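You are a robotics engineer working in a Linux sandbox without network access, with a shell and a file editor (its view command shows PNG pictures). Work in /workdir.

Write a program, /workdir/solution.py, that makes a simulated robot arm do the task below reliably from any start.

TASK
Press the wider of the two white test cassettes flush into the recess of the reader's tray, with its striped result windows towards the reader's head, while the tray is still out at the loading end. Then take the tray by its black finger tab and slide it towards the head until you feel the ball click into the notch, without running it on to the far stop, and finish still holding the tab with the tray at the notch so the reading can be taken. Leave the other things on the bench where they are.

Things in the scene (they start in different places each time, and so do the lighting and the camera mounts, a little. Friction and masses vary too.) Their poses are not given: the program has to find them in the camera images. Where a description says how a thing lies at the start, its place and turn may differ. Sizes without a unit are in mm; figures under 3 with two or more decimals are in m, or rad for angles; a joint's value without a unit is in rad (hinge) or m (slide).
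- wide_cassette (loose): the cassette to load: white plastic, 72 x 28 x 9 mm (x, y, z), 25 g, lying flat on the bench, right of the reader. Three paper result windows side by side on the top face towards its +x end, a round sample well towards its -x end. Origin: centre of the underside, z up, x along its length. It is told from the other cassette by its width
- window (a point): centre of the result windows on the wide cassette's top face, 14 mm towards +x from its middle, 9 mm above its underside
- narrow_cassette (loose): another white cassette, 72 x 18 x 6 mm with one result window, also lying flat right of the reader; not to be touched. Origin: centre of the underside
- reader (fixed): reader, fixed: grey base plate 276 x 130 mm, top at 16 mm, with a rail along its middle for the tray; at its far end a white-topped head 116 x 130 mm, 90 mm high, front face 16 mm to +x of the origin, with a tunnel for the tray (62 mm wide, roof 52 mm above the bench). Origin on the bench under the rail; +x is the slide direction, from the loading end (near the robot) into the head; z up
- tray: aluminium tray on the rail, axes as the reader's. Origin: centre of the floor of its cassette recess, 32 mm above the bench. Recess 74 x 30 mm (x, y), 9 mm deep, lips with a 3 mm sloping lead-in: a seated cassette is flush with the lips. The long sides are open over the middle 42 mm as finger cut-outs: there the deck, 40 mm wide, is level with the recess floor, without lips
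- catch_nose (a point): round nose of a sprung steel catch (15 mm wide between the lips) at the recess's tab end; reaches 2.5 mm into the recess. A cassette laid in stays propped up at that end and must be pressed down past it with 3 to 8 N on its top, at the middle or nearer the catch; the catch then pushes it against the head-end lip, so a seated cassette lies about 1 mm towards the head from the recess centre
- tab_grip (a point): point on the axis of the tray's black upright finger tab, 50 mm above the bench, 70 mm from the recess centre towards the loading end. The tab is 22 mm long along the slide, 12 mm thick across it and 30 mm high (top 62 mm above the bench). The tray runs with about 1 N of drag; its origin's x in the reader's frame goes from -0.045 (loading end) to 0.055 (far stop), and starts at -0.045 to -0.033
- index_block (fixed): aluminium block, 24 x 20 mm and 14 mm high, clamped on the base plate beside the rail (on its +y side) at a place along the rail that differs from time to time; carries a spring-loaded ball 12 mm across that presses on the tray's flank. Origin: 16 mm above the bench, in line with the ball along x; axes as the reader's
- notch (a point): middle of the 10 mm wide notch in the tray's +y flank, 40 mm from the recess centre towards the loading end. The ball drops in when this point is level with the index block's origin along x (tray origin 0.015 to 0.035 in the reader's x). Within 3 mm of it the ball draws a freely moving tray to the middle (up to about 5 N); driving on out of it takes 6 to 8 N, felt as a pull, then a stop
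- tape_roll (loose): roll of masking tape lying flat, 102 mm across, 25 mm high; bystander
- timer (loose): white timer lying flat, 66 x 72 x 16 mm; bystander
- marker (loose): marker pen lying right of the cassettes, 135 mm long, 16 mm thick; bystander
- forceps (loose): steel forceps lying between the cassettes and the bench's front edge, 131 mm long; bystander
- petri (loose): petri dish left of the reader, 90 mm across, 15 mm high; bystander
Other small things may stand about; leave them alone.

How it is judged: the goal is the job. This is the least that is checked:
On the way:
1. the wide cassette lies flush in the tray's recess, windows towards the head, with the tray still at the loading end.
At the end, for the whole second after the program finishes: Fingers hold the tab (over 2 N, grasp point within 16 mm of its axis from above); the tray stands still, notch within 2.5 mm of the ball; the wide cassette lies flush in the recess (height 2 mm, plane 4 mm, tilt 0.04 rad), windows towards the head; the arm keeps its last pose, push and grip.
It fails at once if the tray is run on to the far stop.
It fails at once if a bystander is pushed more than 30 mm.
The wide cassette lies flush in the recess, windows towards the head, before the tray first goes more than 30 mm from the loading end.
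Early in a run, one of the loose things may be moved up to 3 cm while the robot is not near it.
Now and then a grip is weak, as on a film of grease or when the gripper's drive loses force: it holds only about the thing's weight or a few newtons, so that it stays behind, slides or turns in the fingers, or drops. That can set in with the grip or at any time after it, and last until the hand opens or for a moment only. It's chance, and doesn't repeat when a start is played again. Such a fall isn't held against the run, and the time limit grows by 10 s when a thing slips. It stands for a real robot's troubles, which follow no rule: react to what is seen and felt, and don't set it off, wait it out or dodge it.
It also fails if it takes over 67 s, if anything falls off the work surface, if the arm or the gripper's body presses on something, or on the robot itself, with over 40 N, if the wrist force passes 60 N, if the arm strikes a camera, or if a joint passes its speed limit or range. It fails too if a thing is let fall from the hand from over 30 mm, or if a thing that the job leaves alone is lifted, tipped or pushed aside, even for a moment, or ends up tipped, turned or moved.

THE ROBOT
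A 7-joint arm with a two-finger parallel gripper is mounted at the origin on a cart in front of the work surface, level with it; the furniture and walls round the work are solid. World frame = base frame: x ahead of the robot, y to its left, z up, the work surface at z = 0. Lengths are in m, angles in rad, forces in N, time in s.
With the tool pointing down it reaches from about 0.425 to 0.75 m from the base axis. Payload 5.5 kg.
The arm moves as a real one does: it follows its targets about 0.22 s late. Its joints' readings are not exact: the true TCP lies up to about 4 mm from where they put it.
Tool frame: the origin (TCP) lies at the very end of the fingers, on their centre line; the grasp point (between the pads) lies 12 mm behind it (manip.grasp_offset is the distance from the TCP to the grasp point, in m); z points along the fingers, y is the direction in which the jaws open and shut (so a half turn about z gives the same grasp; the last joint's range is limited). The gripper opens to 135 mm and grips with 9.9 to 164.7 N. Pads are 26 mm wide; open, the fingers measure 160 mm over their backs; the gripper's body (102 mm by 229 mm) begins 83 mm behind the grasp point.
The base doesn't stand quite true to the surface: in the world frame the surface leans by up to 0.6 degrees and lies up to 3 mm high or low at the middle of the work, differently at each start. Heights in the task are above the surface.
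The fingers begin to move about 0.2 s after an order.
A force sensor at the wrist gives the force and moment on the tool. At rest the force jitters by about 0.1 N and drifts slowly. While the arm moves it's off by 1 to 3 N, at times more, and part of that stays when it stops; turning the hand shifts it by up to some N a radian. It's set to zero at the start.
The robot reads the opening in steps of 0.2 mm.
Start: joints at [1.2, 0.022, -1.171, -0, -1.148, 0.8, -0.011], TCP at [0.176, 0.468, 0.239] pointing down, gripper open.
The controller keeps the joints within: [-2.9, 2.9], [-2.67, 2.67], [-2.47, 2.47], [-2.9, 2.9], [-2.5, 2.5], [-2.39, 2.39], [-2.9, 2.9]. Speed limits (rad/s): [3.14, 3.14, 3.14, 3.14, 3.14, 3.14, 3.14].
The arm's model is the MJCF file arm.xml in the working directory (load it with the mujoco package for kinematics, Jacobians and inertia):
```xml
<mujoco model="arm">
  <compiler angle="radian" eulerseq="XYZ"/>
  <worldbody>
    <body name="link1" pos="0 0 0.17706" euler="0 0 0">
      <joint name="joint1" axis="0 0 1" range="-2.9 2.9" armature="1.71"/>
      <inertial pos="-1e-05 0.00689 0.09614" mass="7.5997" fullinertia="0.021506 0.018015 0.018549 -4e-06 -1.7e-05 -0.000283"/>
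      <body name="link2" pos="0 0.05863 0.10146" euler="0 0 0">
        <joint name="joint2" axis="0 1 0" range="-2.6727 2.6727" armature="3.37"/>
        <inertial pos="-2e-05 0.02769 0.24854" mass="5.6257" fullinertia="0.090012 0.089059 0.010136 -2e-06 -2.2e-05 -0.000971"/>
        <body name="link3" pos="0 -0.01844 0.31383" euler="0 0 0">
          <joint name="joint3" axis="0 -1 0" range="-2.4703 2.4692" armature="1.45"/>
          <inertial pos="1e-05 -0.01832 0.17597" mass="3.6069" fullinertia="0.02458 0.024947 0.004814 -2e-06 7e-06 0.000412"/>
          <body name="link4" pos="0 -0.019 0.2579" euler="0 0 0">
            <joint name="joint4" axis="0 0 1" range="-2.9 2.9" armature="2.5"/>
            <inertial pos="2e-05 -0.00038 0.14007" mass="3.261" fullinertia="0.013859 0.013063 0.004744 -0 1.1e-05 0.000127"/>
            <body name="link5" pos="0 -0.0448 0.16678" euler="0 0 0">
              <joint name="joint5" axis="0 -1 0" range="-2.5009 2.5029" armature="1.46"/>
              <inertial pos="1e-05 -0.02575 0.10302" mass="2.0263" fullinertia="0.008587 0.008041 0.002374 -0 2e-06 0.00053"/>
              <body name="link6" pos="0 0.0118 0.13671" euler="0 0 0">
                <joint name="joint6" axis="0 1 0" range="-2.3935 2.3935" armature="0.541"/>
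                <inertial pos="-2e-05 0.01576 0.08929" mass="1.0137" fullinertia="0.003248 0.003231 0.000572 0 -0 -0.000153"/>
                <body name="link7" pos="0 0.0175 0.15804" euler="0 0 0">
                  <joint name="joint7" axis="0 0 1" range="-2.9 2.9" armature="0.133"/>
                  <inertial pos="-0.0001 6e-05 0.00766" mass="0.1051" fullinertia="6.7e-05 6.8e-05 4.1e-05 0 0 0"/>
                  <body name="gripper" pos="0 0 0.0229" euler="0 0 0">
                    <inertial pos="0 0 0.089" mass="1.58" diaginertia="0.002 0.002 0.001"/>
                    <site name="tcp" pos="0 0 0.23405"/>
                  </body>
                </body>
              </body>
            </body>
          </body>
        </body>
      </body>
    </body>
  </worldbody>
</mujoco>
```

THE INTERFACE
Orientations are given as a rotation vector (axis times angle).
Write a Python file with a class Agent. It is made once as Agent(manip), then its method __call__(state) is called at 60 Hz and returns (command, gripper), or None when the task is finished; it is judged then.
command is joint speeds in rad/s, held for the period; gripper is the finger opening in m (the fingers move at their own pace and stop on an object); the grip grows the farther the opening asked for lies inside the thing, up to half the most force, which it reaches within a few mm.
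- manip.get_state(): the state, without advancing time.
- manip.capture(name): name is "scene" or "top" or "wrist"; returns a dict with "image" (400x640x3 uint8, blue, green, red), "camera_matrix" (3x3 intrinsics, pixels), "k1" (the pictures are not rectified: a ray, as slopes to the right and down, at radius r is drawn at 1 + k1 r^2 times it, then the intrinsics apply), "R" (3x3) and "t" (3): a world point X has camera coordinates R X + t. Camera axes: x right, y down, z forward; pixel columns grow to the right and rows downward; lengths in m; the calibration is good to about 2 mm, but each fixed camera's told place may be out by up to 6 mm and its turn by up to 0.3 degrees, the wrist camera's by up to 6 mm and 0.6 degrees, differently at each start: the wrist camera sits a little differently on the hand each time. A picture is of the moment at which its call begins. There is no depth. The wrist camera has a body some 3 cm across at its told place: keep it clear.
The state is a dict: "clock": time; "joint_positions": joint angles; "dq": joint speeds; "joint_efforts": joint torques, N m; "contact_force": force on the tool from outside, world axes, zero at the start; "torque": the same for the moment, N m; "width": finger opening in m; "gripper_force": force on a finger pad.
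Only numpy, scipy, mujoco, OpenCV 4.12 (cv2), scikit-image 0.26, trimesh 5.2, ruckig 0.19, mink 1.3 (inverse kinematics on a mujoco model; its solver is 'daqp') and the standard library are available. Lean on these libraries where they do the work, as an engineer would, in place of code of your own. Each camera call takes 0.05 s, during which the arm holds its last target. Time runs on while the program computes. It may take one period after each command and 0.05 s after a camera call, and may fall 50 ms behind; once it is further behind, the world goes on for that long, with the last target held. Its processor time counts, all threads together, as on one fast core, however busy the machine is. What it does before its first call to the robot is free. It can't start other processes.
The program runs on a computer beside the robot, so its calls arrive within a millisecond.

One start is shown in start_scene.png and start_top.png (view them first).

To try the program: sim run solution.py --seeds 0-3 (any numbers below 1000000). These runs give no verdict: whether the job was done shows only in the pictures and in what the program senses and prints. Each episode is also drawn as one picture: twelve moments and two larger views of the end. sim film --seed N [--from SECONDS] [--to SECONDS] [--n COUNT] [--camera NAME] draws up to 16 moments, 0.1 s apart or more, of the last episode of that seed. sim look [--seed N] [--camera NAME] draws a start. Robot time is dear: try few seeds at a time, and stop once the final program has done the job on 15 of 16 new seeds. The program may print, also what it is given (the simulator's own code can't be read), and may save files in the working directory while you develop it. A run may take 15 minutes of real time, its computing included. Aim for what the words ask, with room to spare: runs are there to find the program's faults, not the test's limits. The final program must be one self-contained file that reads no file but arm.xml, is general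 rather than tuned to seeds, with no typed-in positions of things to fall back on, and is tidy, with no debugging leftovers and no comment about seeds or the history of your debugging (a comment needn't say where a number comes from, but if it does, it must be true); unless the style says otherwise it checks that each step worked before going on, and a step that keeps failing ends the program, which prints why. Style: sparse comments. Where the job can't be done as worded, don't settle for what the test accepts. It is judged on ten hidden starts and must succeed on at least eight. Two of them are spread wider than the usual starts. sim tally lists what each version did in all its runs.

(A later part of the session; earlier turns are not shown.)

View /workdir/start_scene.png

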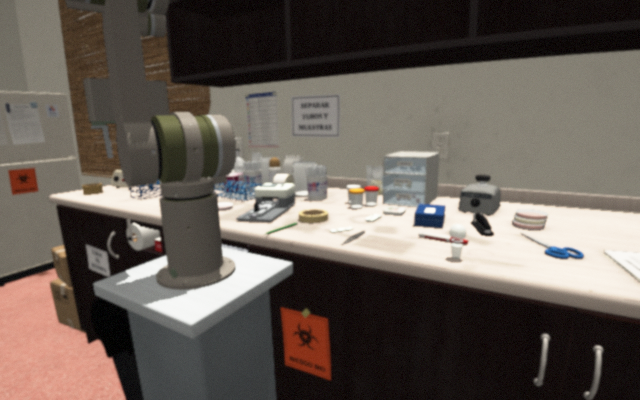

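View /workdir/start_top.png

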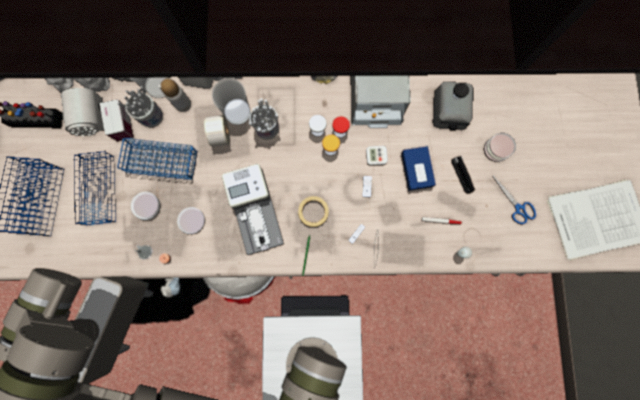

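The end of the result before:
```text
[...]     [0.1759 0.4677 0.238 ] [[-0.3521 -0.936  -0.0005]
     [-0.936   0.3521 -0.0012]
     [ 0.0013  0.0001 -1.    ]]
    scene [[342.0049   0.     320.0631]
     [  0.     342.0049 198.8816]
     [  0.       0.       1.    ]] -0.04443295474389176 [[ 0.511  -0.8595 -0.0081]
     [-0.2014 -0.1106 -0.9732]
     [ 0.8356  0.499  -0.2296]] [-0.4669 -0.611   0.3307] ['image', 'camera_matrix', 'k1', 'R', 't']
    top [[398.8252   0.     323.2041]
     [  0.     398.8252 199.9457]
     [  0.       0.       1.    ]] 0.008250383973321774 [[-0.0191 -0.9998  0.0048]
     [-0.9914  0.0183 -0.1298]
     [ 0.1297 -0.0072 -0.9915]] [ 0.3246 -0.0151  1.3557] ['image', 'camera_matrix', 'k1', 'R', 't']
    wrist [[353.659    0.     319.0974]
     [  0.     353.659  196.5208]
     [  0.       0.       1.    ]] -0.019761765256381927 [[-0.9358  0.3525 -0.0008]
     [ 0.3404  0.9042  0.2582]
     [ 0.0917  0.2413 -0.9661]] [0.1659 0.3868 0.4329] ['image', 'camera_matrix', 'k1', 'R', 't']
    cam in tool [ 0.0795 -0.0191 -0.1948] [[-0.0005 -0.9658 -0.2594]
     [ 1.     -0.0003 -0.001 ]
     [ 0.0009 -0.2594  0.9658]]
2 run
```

```bash
cd /workdir; cat > dev/base.py <<'E'
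import numpy as np, mujoco, mink, cv2, pickle, time
from ruckig import Ruckig, InputParameter, Trajectory
DT=1/60
def down(yaw):
    c,s=np.cos(yaw),np.sin(yaw)
    return np.array([[-c,-s,0],[-s,c,0],[0,0,-1.]])
class Base:
    def __init__(s,m):
        s.m=m; s.M=mujoco.MjModel.from_xml_path('arm.xml'); s.cfg=mink.Configuration(s.M)
        s.task=mink.FrameTask('tcp','site',1.,1.); s.post=mink.PostureTask(s.M,cost=np.array([0,0,0,1e-3,0,1e-2,0]))
        s.g=s.run(); s.q=None; s.log=[]; s.pics=[]
    def fk(s,q):
        s.cfg.update(q);T=s.cfg.get_transform_frame_to_world('tcp','site').as_matrix();return T
    def ik(s,p,yaw,q,n=30):
        s.cfg.update(q); s.task.set_target(mink.SE3.from_rotation_and_translation(mink.SO3.from_matrix(down(yaw)),np.array(p,float)))
        s.post.set_target(s.q0)
        for i in range(n):
            v=mink.solve_ik(s.cfg,[s.task,s.post],1.,'daqp',damping=1e-6,limits=[])
            v*=min(1,.3/(abs(v).max()+1e-9))
            s.cfg.integrate_inplace(v,1.)
        return s.cfg.q
    def movej(s,q):
        i=InputParameter(7);i.current_position=s.q;i.target_position=q;i.max_velocity=[1.2]*6+[2.4];i.max_acceleration=[3]*6+[8];i.max_jerk=[20]*6+[50]
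        t=Trajectory(7);Ruckig(7).calculate(i,t)
        for k in range(1,int(t.duration/DT)+2):
            yield np.array(t.at_time(min(k*DT,t.duration))[0])
    def wait(s,t):
        for i in range(int(t/DT)): yield s.q
    def snap(s,n,tag=''):
        st=s.m.get_state();c=s.m.capture(n);c['st']=st;c['T']=s.fk(st['joint_positions']);c['name']=n;c['tag']=tag;s.pics.append(c);return c
    def __call__(s,st):
        s.st=st
        if s.q is None: s.q=st['joint_positions'].copy();s.q0=s.q.copy();s.w=.135
        s.log.append((st,s.q.copy(),s.w))
        try:q=next(s.g)
        except StopIteration:
            pickle.dump((s.pics,s.log),open('data/%s_%d.pkl'%(s.NAME,time.time()*1000),'wb'));return None
        v=(q-s.q)/DT;s.q=q.copy();return v,s.w
E
cat dev/base.py > dev/p1.py; cat >> dev/p1.py <<'E'
class Agent(Base):
    NAME='p1'
    def run(s):
        s.snap('top');s.snap('scene');s.snap('wrist')
        for p,yaw,w in [((.5,.18,.2),0,.135),((.49,.165,.11),-.15,.135),((.49,.165,.11),1.4,.06),((.49,.165,.11),-1.7,.028),((.49,.165,.075),-.15,.135),((.5,-.2,.2),0,.135),((.42,-.18,.06),0,.06),((.42,-.18,.06),2,0)]:
            s.w=w
            q=s.ik(p,yaw,s.q);print(q.round(2))
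            yield from s.movej(q); yield from s.wait(.8); s.snap('wrist')
E
sim run dev/p1.py --seeds 0; python - <<'E'
import pickle,glob,cv2,numpy as np
pics,log=pickle.load(open(sorted(glob.glob('/workdir/data/p1*'))[-1],'rb'))
im=[p['image'] for p in pics[3:]]
cv2.imwrite('/workdir/pics/a.png',np.vstack([np.hstack(im[i:i+2]) for i in range(0,8,2)]))
cv2.imwrite('/workdir/pics/b.png',cv2.resize(im[4][:320,150:550],None,fx=4,fy=4,interpolation=cv2.INTER_CUBIC))
E
```

```text
seed 0: ran (17.9 s)
  peaks (forces smoothed over 0.04 s; joint_speed as a share of its limit): {'wrist_N': 2.67, 'joint_speed': 0.76}
  printed:
    [ 0.33  0.08 -1.21  0.   -1.05  0.8   0.33]
    [ 0.31 -0.02 -1.52  0.   -0.84  0.8   0.46]
    [ 0.31 -0.02 -1.52  0.   -0.84  0.8  -1.09]
    [ 0.31 -0.02 -1.52  0.   -0.84  0.8   2.01]
    [ 0.31 -0.02 -1.61  0.   -0.75  0.8   0.46]
    [-0.39  0.11 -1.18  0.   -1.06  0.8  -0.39]
    [-0.42 -0.21 -1.82  0.   -0.73  0.8  -0.42]
    [-0.42 -0.21 -1.82  0.   -0.73  0.8  -2.42]
seed 0 drawn, picture: /workdir/pics/film_3_0.png
1 run
```

View /workdir/pics/a.png

View /workdir/pics/b.png

View /workdir/pics/film_3_0.png

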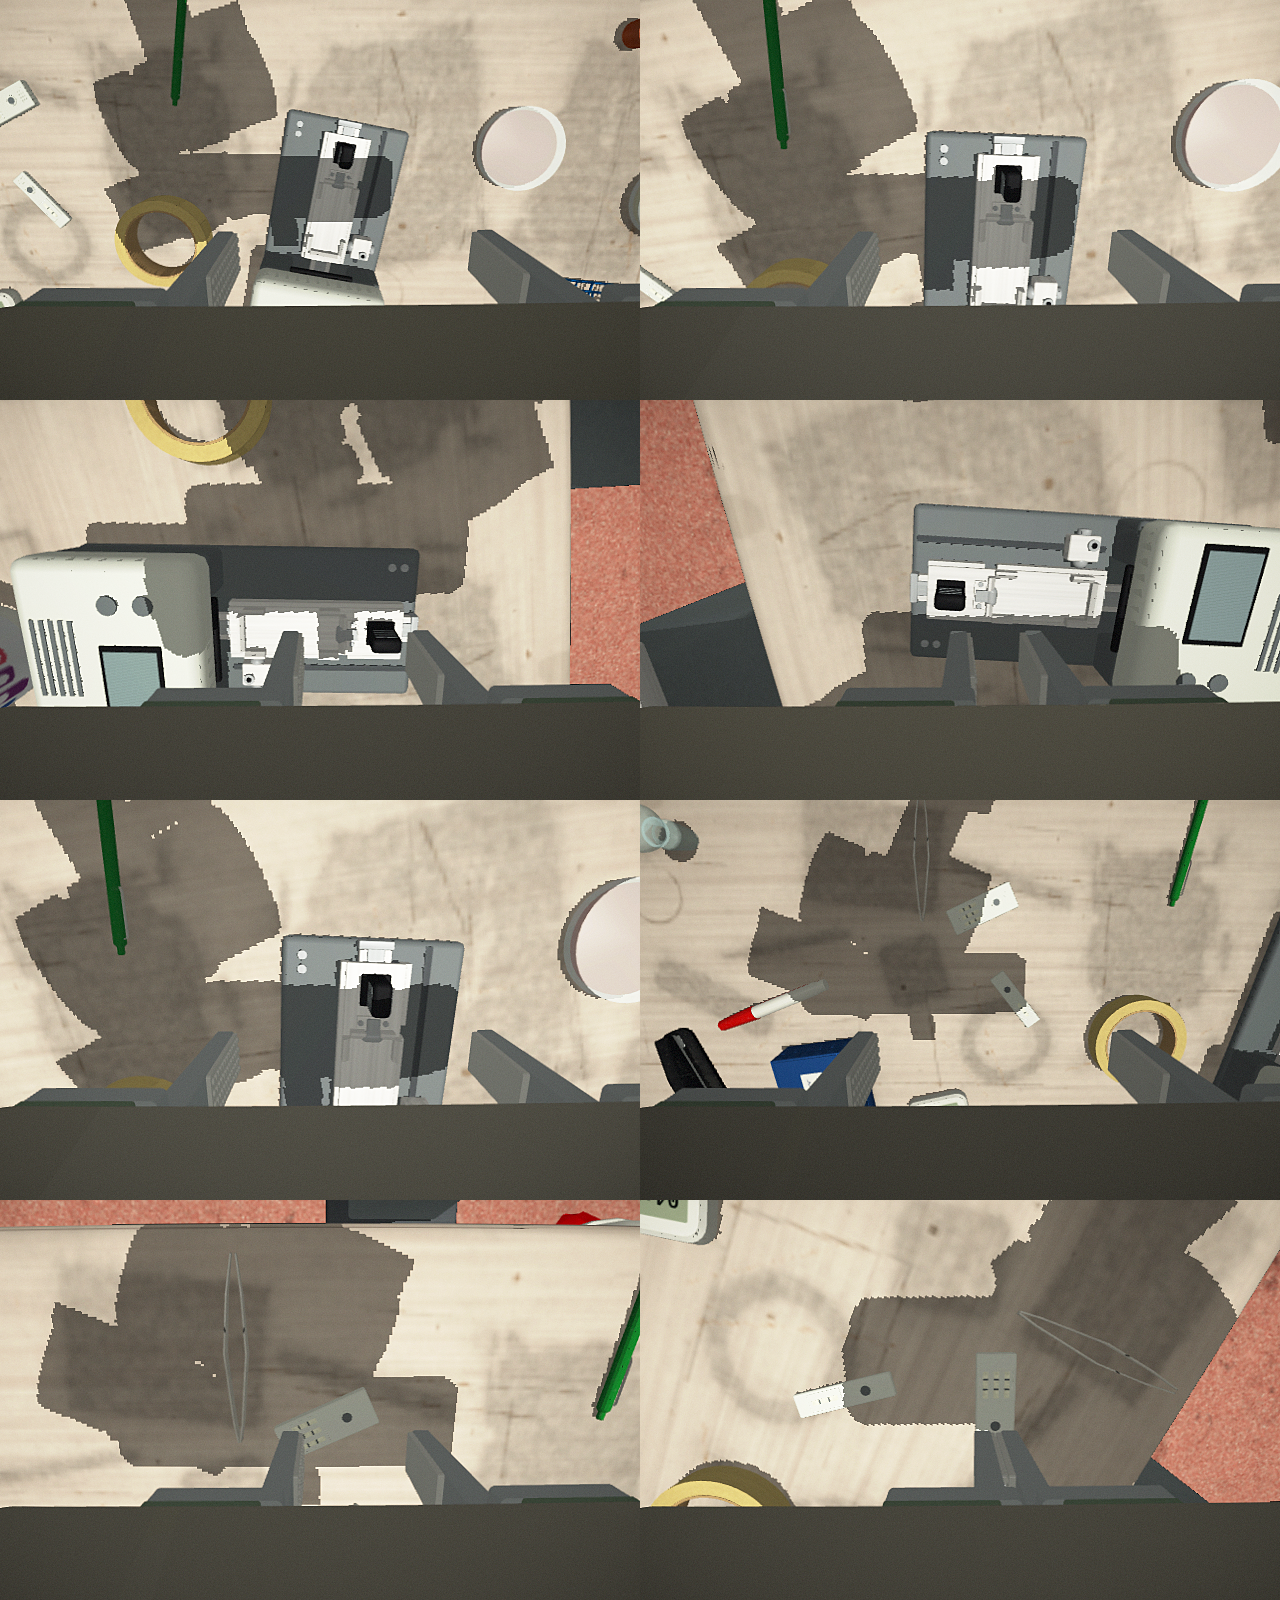

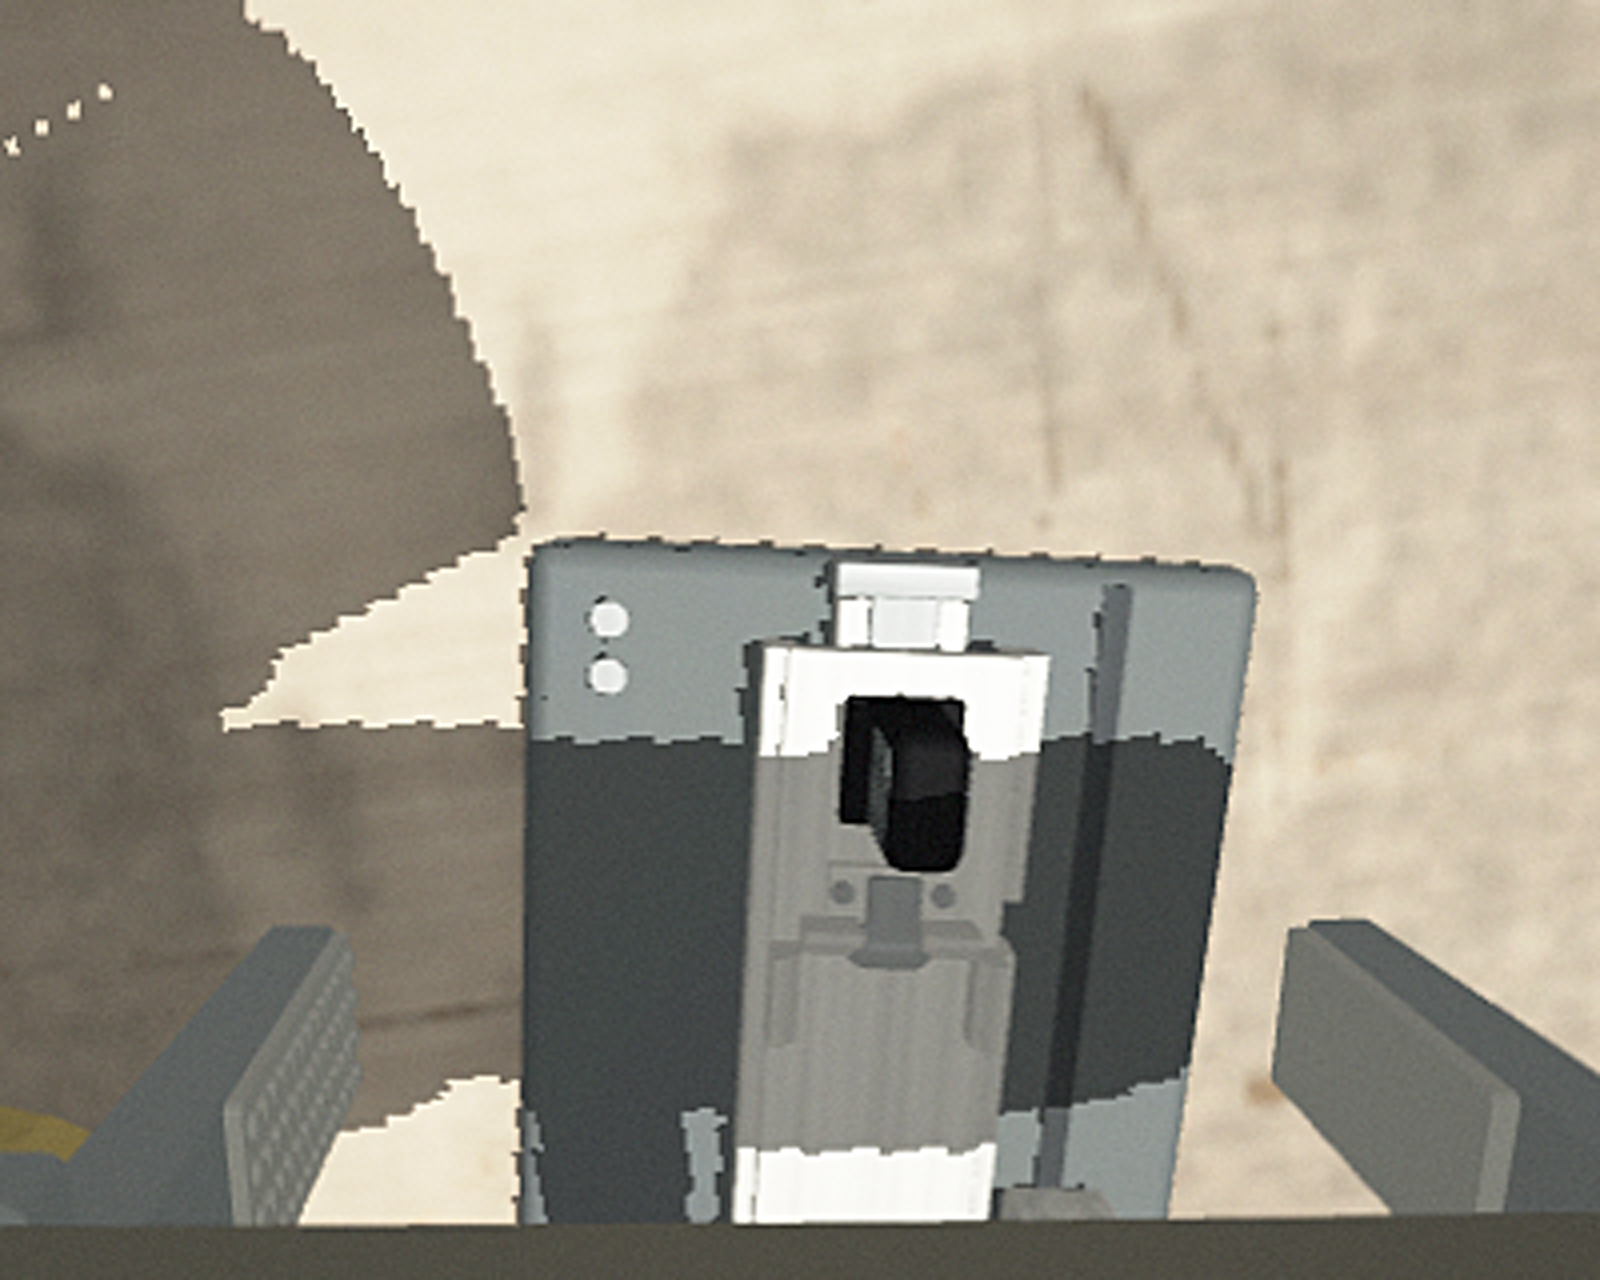

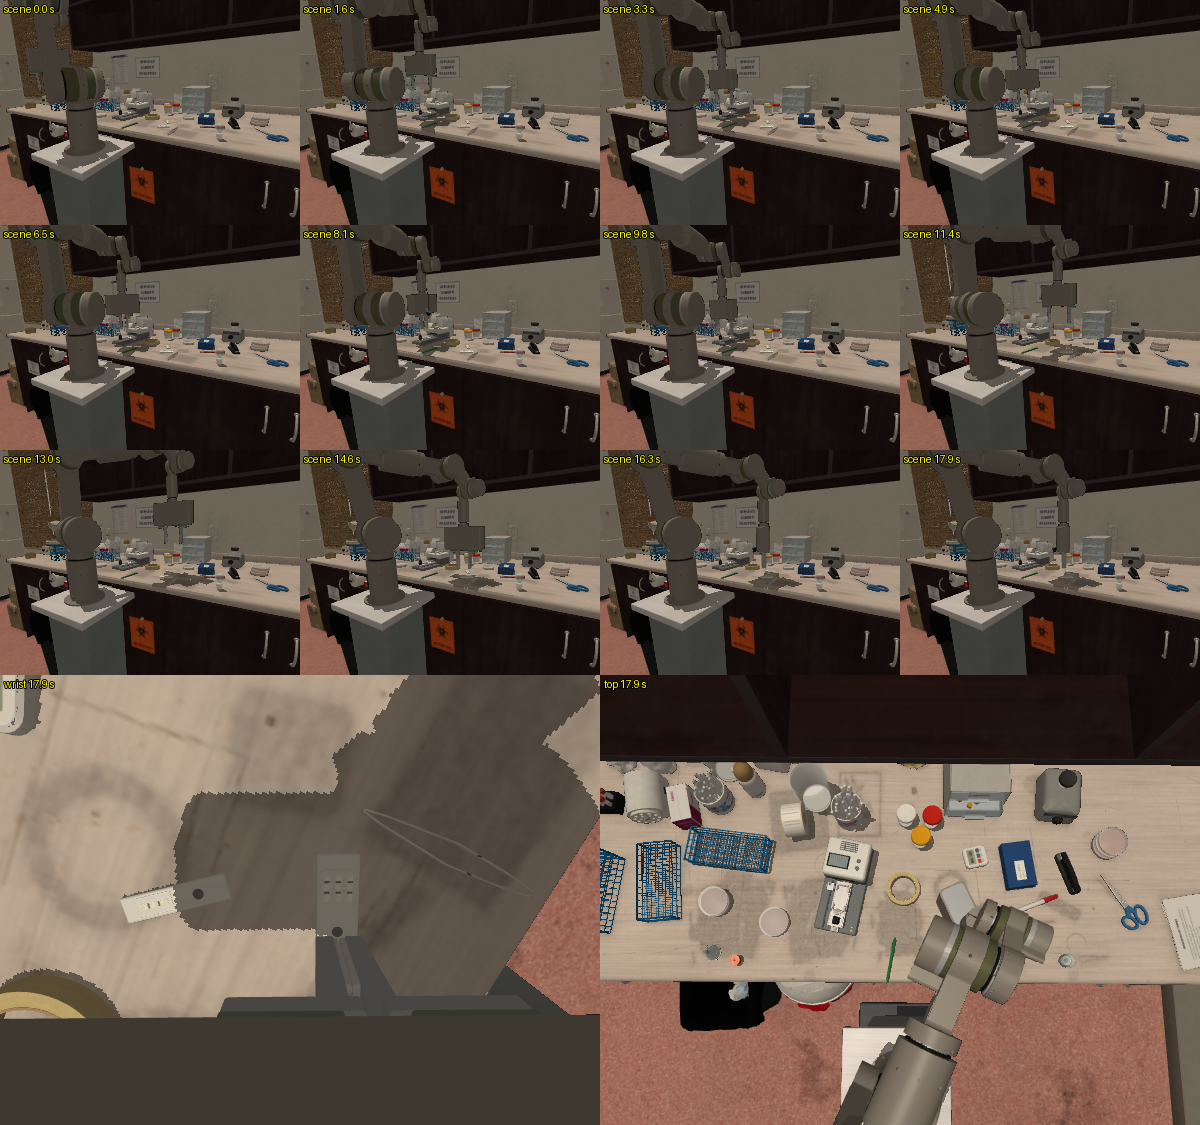

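```bash
cd /workdir; python - <<'E'
import pickle,glob,cv2,numpy as np
np.set_printoptions(precision=4,suppress=True,linewidth=150)
pics,log=pickle.load(open(sorted(glob.glob('/workdir/data/p1*'))[-1],'rb'))
def ch(im):
    f=cv2.GaussianBlur(im.astype(np.float32),(0,0),.7)+2
    return np.clip(128+np.log(f[...,1]/f[...,2])*900,0,255).astype(np.uint8)
im=[ch(p['image']) for p in [pics[0],pics[3],pics[8],pics[9],pics[10]]]+[ch(cv2.imread('pics/look_2.png'))]
cv2.imwrite('/workdir/pics/a.png',np.vstack([np.hstack(im[i:i+2]) for i in range(0,6,2)]))
z=lambda i,y,x:cv2.resize(pics[i]['image'][y:y+160,x:x+230],None,fx=4,fy=4,interpolation=cv2.INTER_CUBIC)
cv2.imwrite('/workdir/pics/b.png',np.vstack([np.hstack([z(0,120,230),z(6,100,265)]),np.hstack([z(9,150,240),z(10,140,150)])]))
for i in range(0,len(log),12):
    st,q,w=log[i];print(round(st['clock'],2),(st['joint_positions']-q)*1000//.1/10,st['contact_force'].round(1),w,st['width'],round(st['gripper_force'],1))
E
```

View /workdir/pics/a.png

View /workdir/pics/b.png

```text
0.0 [0. 0. 0. 0. 0. 0. 0.] [0. 0. 0.] 0.135 0.135207 0.0
0.35 [ 26.1  -7.6   4.5   0.  -11.2   0.  -36.9] [-1.3  1.1  0.3] 0.135 0.135207 0.0
0.55 [123.8 -13.5   9.4   0.  -16.4  -0.1 -60. ] [-1.9  1.7 -1.3] 0.135 0.135026 0.0
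0.75 [220.4 -13.8   9.6   0.  -17.5  -0.1 -65.3] [-3.6 -0.   1.3] 0.135 0.135026 0.0
0.95 [247.4 -13.7   9.7   0.  -17.5  -0.1 -66.1] [ 0.2 -0.7 -1.4] 0.135 0.135026 0.0
1.15 [196.4 -13.6   9.7   0.  -17.5  -0.1 -66.3] [ 3.7 -1.  -0. ] 0.135 0.135026 0.0
1.35 [ 87.  -13.7   9.7   0.  -17.2   0.  -60.8] [ 1.9 -1.8 -2. ] 0.135 0.135026 0.0
1.55 [ 18.5  -6.    5.2   0.   -4.9   0.  -16.4] [ 1.9 -1.9 -0. ] 0.135 0.135026 0.0
1.75 [ 3.8 -2.   1.9  0.  -0.9  0.  -3.1] [ 1.9 -1.2 -0.6] 0.135 0.135026 0.0
1.95 [ 1.1 -0.9  0.9  0.  -0.1  0.  -0.6] [ 1.9 -1.3 -0.1] 0.135 0.135026 0.0
2.15 [ 0.3 -0.6  0.6  0.   0.1  0.  -0.2] [ 1.4 -1.1 -0.5] 0.135 0.135026 0.0
2.4 [  2.2   4.6   5.8   0.   -5.1   0.  -10.3] [ 1.4 -1.  -0.2] 0.135 0.135026 0.0
2.6 [  5.2  31.7  75.3   0.  -57.5   0.  -32.7] [ 1.  -1.8  0. ] 0.135 0.135026 0.0
2.8 [  5.8  36.2 139.6   0.  -80.8  -0.1 -37.9] [ 2.9 -1.3 -0.2] 0.135 0.135026 0.0
3.0 [  5.8  36.5  88.3   0.  -65.2   0.  -38.8] [ 0.4 -3.4 -0.9] 0.135 0.135026 0.0
3.2 [  2.3  14.6  20.6   0.  -15.7   0.  -13.4] [ 1.1 -2.2 -0.8] 0.135 0.135026 0.0
3.4 [ 0.4  3.2  4.3  0.  -2.6  0.  -2.5] [ 1.3 -1.8  0.1] 0.135 0.135026 0.0
3.6 [ 0.   0.2  1.3  0.  -0.3  0.  -0.4] [ 1.1 -1.5 -0.2] 0.135 0.135026 0.0
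3.8 [ 0.  -0.4  0.7  0.   0.1  0.  -0.1] [ 1.3 -1.6 -0.1] 0.135 0.135026 0.0
4.05 [ 0.  -0.5  0.5  0.   0.2  0.   8.3] [ 1.3 -1.7 -0.3] 0.06 0.135026 0.0
4.25 [ -0.1  -0.5   0.5   0.    0.2   0.  175.3] [ 1.6 -2.   0.3] 0.06 0.12253700000000001 0.0
4.45 [ -0.1  -0.5   0.5   0.    0.2   0.  413.7] [ 1.9 -0.6 -0.8] 0.06 0.083079 0.0
4.65 [ -0.1  -0.5   0.5   0.    0.2   0.  490.9] [ 1.8 -0.6 -0.4] 0.06 0.060635 0.0
4.85 [  0.   -0.5   0.5   0.    0.2   0.  390.2] [ 0.6 -1.  -0.5] 0.06 0.060092 0.0
5.05 [ -0.1  -0.5   0.5   0.    0.2   0.  139.5] [-0.3 -0.2 -0.2] 0.06 0.059911000000000006 0.0
5.25 [-0.1 -0.5  0.5  0.   0.2  0.  29.3] [-0.5 -0.7  0.1] 0.06 0.059911000000000006 0.0
5.45 [-0.1 -0.5  0.5  0.   0.2  0.   5.6] [-0.5  0.2  0.1] 0.06 0.059911000000000006 0.0
5.65 [ 0.  -0.5  0.5  0.   0.2  0.   1.2] [-0.6  0.2  0.1] 0.06 0.059911000000000006 0.0
5.85 [-0.1 -0.5  0.5  0.   0.2  0.   0.3] [-0.4  0.1 -0.1] 0.06 0.059911000000000006 0.0
6.1 [  0.   -0.5   0.5   0.    0.2   0.  -51.2] [-0.4  0.3  0.1] 0.028 0.059911000000000006 0.0
6.3 [   0.    -0.5    0.5    0.     0.2    0.  -288.5] [-1.1 -0.6  0.1] 0.028 0.032942 0.0
6.5 [  -0.1   -0.5    0.5    0.     0.2    0.  -461.3] [-1.  -0.3 -0.6] 0.028 0.028055 0.0
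6.7 [  -0.1   -0.5    0.5    0.     0.2    0.  -501.6] [ 2.7 -0.7  0.9] 0.028 0.028055 0.0
6.9 [  -0.1   -0.5    0.5    0.     0.2    0.  -508.9] [ 0.7 -1.4  1.8] 0.028 0.028055 0.0
7.1 [  -0.1   -0.5    0.5    0.     0.2    0.  -510.1] [ 1.8 -1.6  1. ] 0.028 0.028055 0.0
7.3 [  -0.1   -0.5    0.5    0.     0.2    0.  -503.9] [ 0.9 -2.9 -0.4] 0.028 0.028055 0.0
7.5 [  -0.1   -0.5    0.5    0.     0.2    0.  -348.1] [ 0.1 -3.2  0.3] 0.028 0.028055 0.0
7.7 [  -0.1   -0.5    0.5    0.     0.2    0.  -105.8] [-0.3 -3.2 -0.5] 0.028 0.028055 0.0
7.9 [ -0.1  -0.5   0.5   0.    0.2   0.  -21.6] [-0.3 -3.1  0.2] 0.028 0.028055 0.0
8.1 [-0.1 -0.5  0.5  0.   0.2  0.  -4.2] [-0.  -3.2  0.2] 0.028 0.028055 0.0
8.3 [-0.1 -0.5  0.5  0.   0.2  0.  -1. ] [-0.1 -3.5 -0.1] 0.028 0.028055 0.0
8.55 [-0.1 -0.5  0.5  0.   0.2  0.  -0.2] [-0.5 -3.5  0. ] 0.135 0.028055 0.0
8.75 [ -0.1   0.   12.1   0.  -11.1   0.   82.1] [ 0.2 -3.4  0.3] 0.135 0.028779000000000002 0.0
8.95 [ -0.1   0.5  17.6   0.  -16.3   0.  330.8] [-1.7 -4.4 -0.3] 0.135 0.062988 0.0
9.15 [ -0.1   0.7  18.5   0.  -17.3   0.  473.2] [ 1.  -3.5  0.4] 0.135 0.103351 0.0
9.35 [ -0.1   0.   18.8   0.  -17.5   0.  463.7] [ 1.7 -3.  -0.2] 0.135 0.133578 0.0
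9.55 [ -0.1   0.   18.6   0.  -17.3   0.  240.1] [ 1.8 -2.1 -0.5] 0.135 0.135026 0.0
9.75 [-0.1 -0.2  5.9  0.  -5.1  0.  56.8] [ 1.3 -2.2 -0.2] 0.135 0.135026 0.0
9.95 [-0.1 -0.5  1.4  0.  -0.7  0.  11.1] [ 1.4 -1.6  0.1] 0.135 0.135026 0.0
10.15 [-0.1 -0.6  0.7  0.   0.1  0.   2.2] [ 1.5 -1.5 -0. ] 0.135 0.135026 0.0
10.35 [ 0.  -0.6  0.6  0.   0.2  0.   0.5] [ 1.5 -1.8  0. ] 0.135 0.135026 0.0
10.6 [ 3.3 -3.8 -2.8  0.   3.5  0.   8.4] [ 1.8 -1.6  0.4] 0.135 0.135026 0.0
10.8 [ 67.6 -27.4 -67.4   0.1  53.7   0.  130.4] [-0.1 -1.3 -0.6] 0.135 0.135026 0.0
11.0 [ 178.6  -34.5 -108.8    0.1   74.    -0.1  195.2] [ 1.5  0.5 -1.1] 0.135 0.135026 0.0
11.2 [ 234.4  -35.5 -116.7    0.1   78.3   -0.1  208.3] [ 0.5  1.3 -1.3] 0.135 0.135026 0.0
11.4 [ 177.1  -35.6 -115.9    0.    79.    -0.1  209.9] [ 2.4 -4.2 -1. ] 0.135 0.135026 0.0
11.6 [ 68.1 -30.6 -61.7   0.   48.9   0.  117.3] [ 0.5 -4.   1.2] 0.135 0.135026 0.0
11.8 [ 12.6 -13.9 -18.4   0.   14.2   0.   24.8] [ 1.1 -2.2  0.6] 0.135 0.135026 0.0
12.0 [ 2.4 -5.1 -5.   0.   3.8  0.   4.2] [ 1.6 -1.7 -0.2] 0.135 0.135026 0.0
12.2 [ 0.7 -1.7 -1.   0.   1.3  0.   0.6] [ 1.6 -1.4  0.1] 0.135 0.135026 0.0
12.4 [ 0.2 -0.8  0.2  0.   0.5  0.   0. ] [ 1.3 -1.2  0.1] 0.135 0.135026 0.0
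12.65 [  2.8  10.7  11.7   0.  -10.9   0.    2.9] [ 1.6 -1.1  0.1] 0.06 0.135026 0.0
12.85 [  4.8  68.4 100.2   0.  -67.6   0.    4.8] [ 1.3 -1.5  0.5] 0.06 0.113125 0.0
13.05 [  5.3  84.1 206.    0.  -83.3  -0.1   5.2] [ 2.5 -2.5  2.4] 0.06 0.07312400000000001 0.0
13.25 [  5.3  87.6 218.4   0.  -87.    0.    5.2] [ 2.  -1.  -0.1] 0.06 0.060273 0.0
13.45 [  5.4  78.6 126.4   0.  -77.4   0.    5.2] [ 0.2  0.1 -0.3] 0.06 0.060092 0.0
13.65 [  2.9  27.   36.8   0.  -24.6   0.    3.1] [ 0.9 -1.4 -0.8] 0.06 0.059911000000000006 0.0
13.85 [ 0.5  6.1  8.9  0.  -5.1  0.   0.6] [ 1.3 -1.3  0.1] 0.06 0.059911000000000006 0.0
14.05 [ 0.   0.9  2.4  0.  -1.   0.   0. ] [ 1.1 -1.   0.1] 0.06 0.059911000000000006 0.0
14.25 [ 0.  -0.2  1.   0.  -0.1  0.   0. ] [ 1.3 -1.2  0.3] 0.06 0.059911000000000006 0.0
14.5 [ 0.  -0.5  0.6  0.   0.1  0.   1. ] [ 1.3 -1.1  0.1] 0 0.059911000000000006 0.0
14.7 [ -0.1  -0.5   0.5   0.    0.2   0.  111.9] [ 1.5 -1.4 -0.1] 0 0.055567000000000005 0.0
14.9 [ -0.1  -0.5   0.5   0.    0.2   0.  365.5] [ 0.6 -1.6 -0.5] 0 0.018281000000000002 0.0
15.1 [ -0.1  -0.5   0.5   0.    0.2   0.  479.3] [0.7 0.7 0.9] 0 0.0005430000000000001 0.0
15.3 [ -0.1  -0.5   0.5   0.    0.2   0.  502.3] [-0.3 -0.  -0.4] 0 0.0005430000000000001 0.0
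15.5 [ -0.1  -0.5   0.5   0.    0.2   0.  428.7] [-0.1 -0.4  0.9] 0 0.0005430000000000001 0.0
15.7 [ -0.1  -0.5   0.5   0.    0.2   0.  178.8] [-1.1 -0.   0.3] 0 0.0005430000000000001 0.0
15.9 [-0.1 -0.5  0.5  0.   0.2  0.  36.5] [-1.1 -0.  -0.1] 0 0.0005430000000000001 0.0
16.1 [-0.1 -0.5  0.5  0.   0.2  0.   6.2] [-1.  -0.   0.3] 0 0.0005430000000000001 0.0
16.3 [-0.1 -0.5  0.5  0.   0.2  0.   0.9] [-1.3 -0.3 -0.1] 0 0.0005430000000000001 0.0
16.5 [-0.1 -0.5  0.5  0.   0.2  0.   0.1] [-1.5 -0.1 -0.1] 0 0.0005430000000000001 0.0
```

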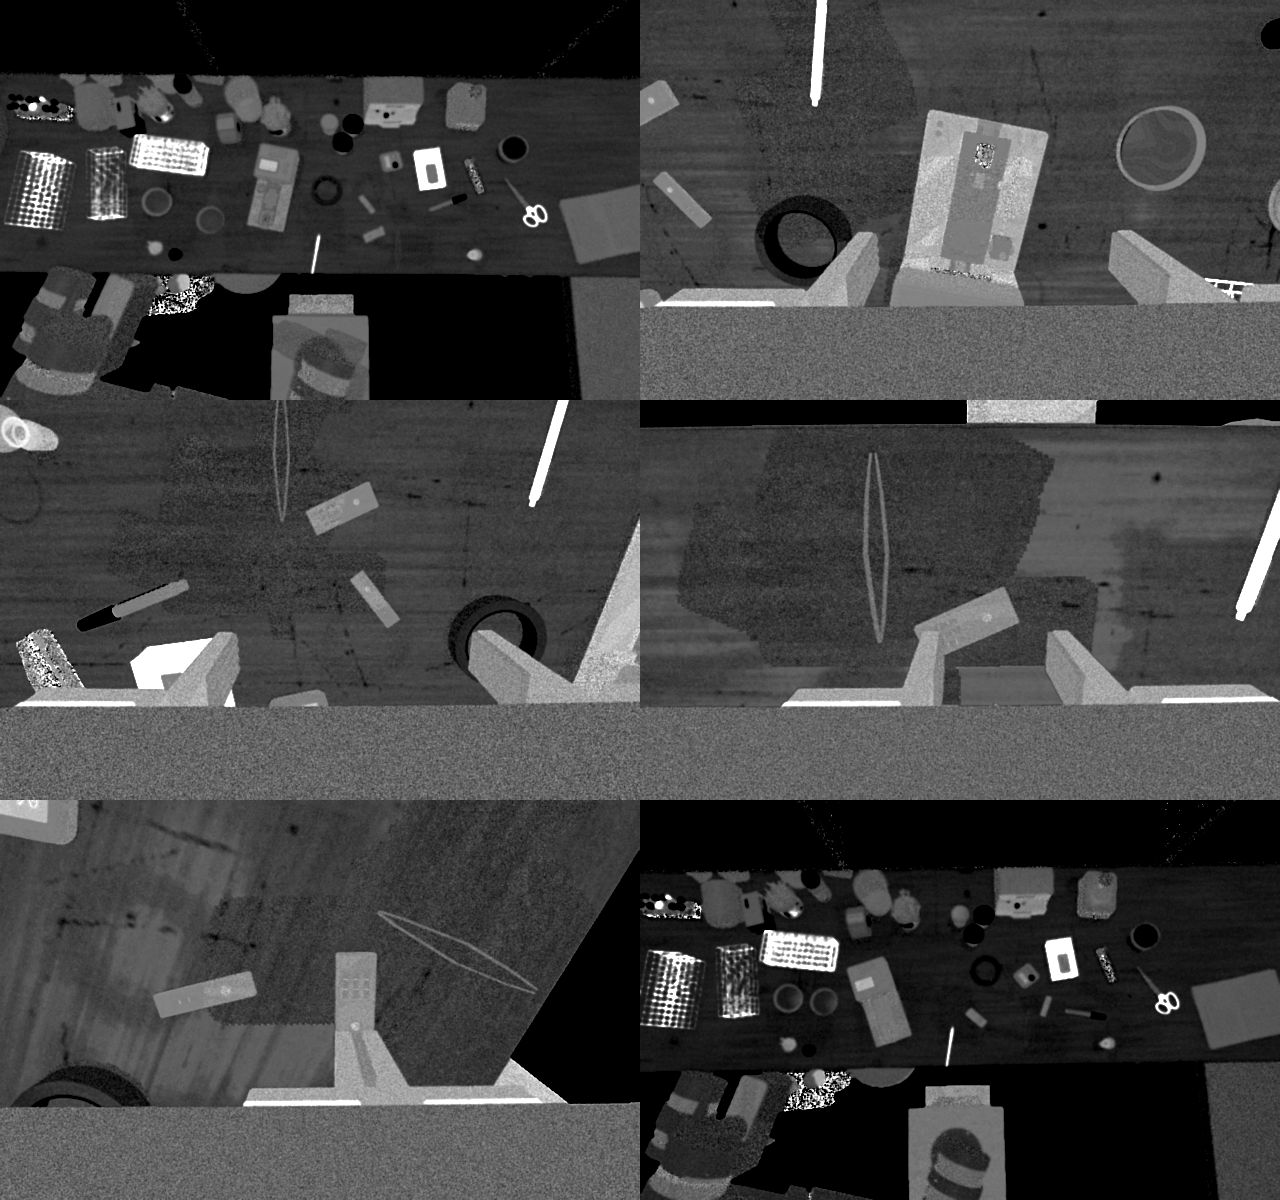

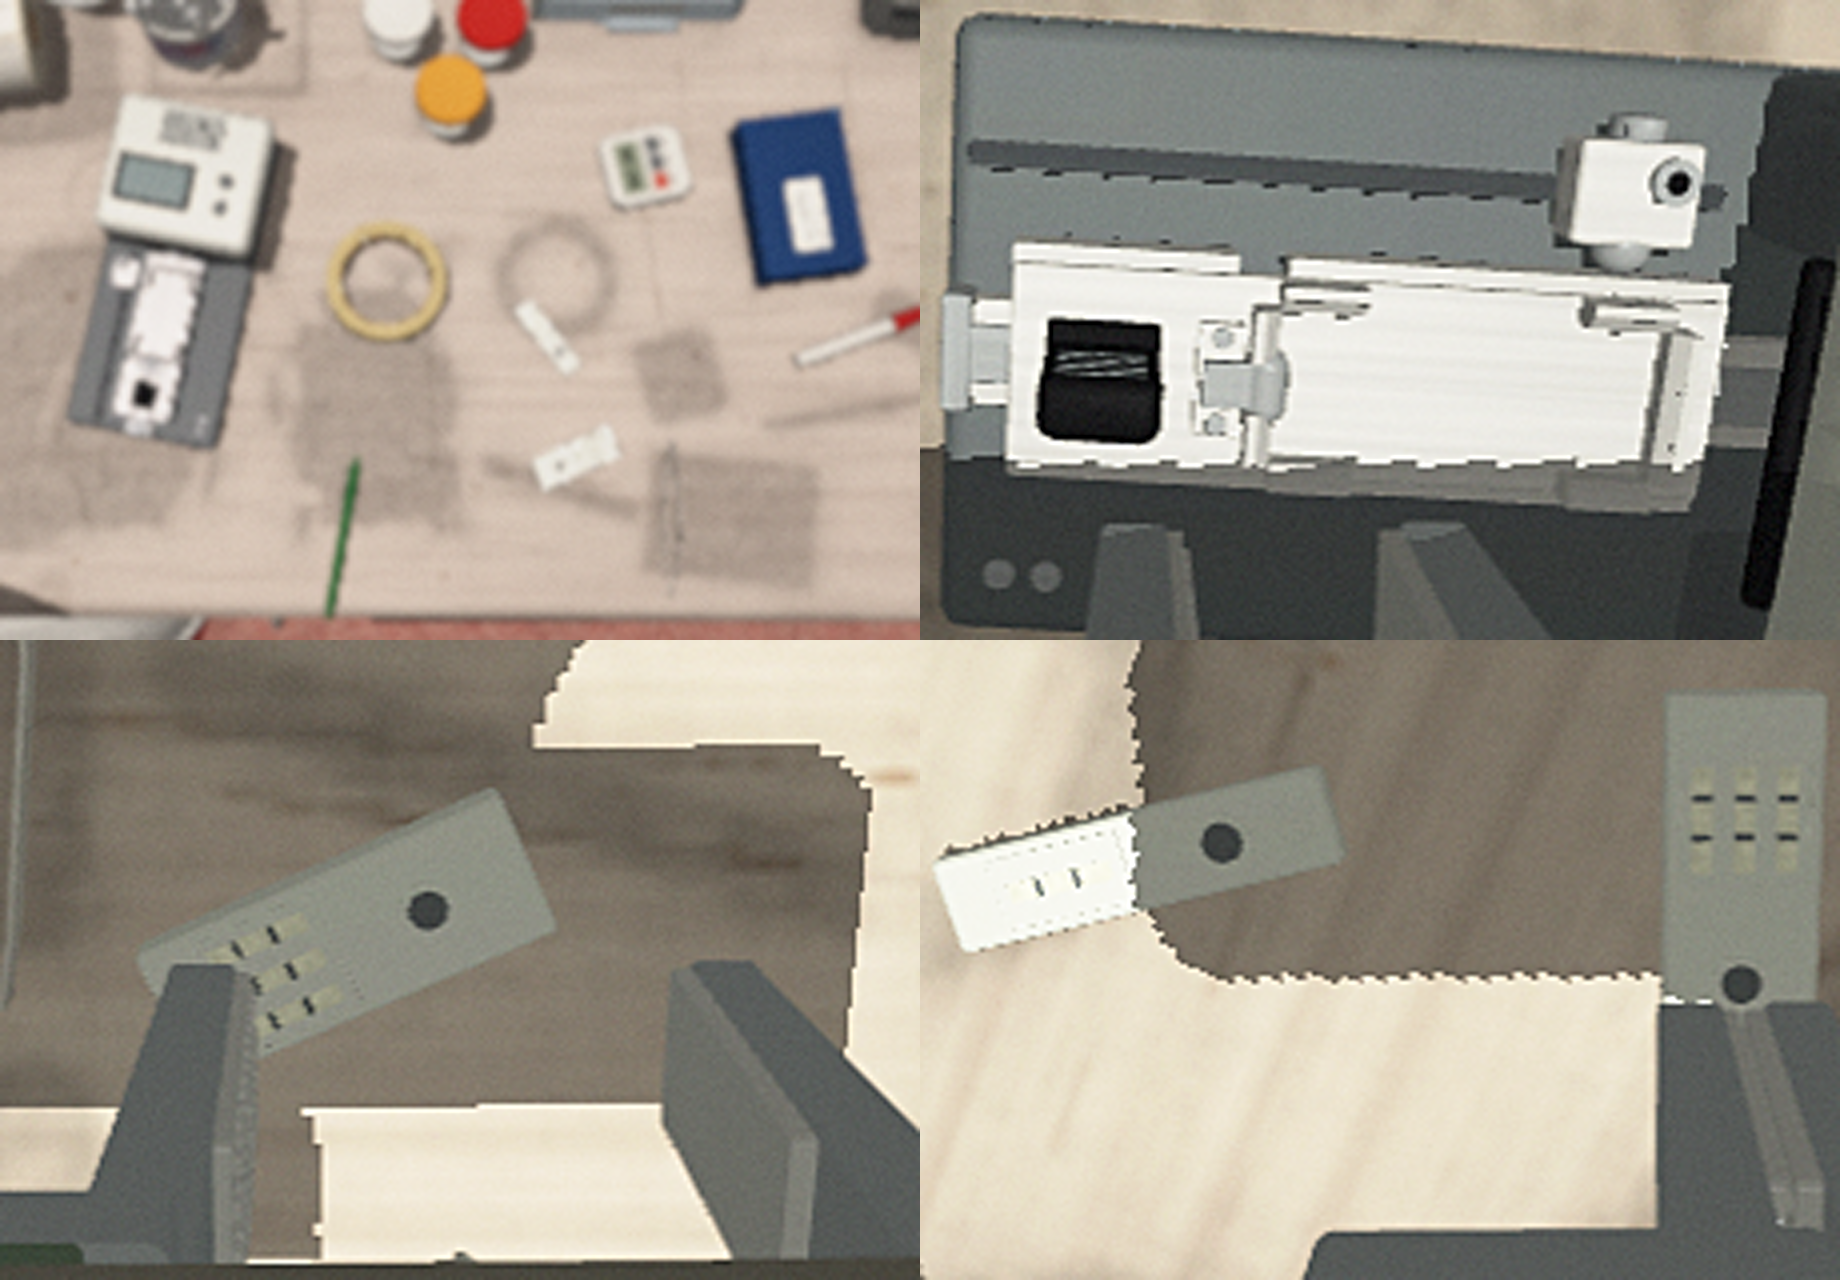

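```bash
cd /workdir; cat dev/base.py > dev/p2.py; cat >> dev/p2.py <<'E'
class Agent(Base):
    NAME='p2'
    def run(s):
        c=np.array([.475,.168,0])
        yield from s.movej(s.ik((.5,.17,.2),0,s.q))
        for yaw,z,d in [(-.15,.085,.05),(1.42,.11,.08),(1.42,.11,.0),(2.95,.11,.03),(-1.72,.11,.08),(-1.72,.11,.14),(-.9,.11,.06)]:
            p=c+[d*np.cos(yaw),d*np.sin(yaw),z]
            q=s.ik(p,yaw,s.q);q[6]=np.clip(q[0]-yaw,-2.85,2.85);print(q.round(2))
            yield from s.movej(q); yield from s.wait(.8); s.snap('wrist')
E
sim run dev/p2.py --seeds 0; python - <<'E'
import pickle,glob,cv2,numpy as np
pics,log=pickle.load(open(sorted(glob.glob('/workdir/data/p2*'))[-1],'rb'))
im=[p['image'] for p in pics];im.append(im[0]*0)
cv2.imwrite('/workdir/pics/a.png',np.vstack([np.hstack(im[i:i+2]) for i in range(0,8,2)]))
E
```

View /workdir/pics/a.png

```text
seed 0: ran (15.8 s)
  peaks (forces smoothed over 0.04 s; joint_speed as a share of its limit): {'wrist_N': 2.34, 'joint_speed': 0.76}
  printed:
    [ 0.29  0.08 -1.48  0.   -0.78  0.8   0.44]
    [ 0.46  0.08 -1.43  0.   -0.84  0.8  -0.96]
    [ 0.33 -0.06 -1.56  0.   -0.84  0.8  -1.09]
    [ 0.36 -0.14 -1.64  0.   -0.84  0.8  -2.59]
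    [ 0.18 -0.16 -1.66  0.   -0.85  0.8   1.9 ]
    [ 0.05 -0.21 -1.7   0.   -0.85  0.8   1.77]
    [ 0.22  0.01 -1.49  0.   -0.84  0.8   1.12]
seed 0 drawn, picture: /workdir/pics/film_4_0.png
1 run
```

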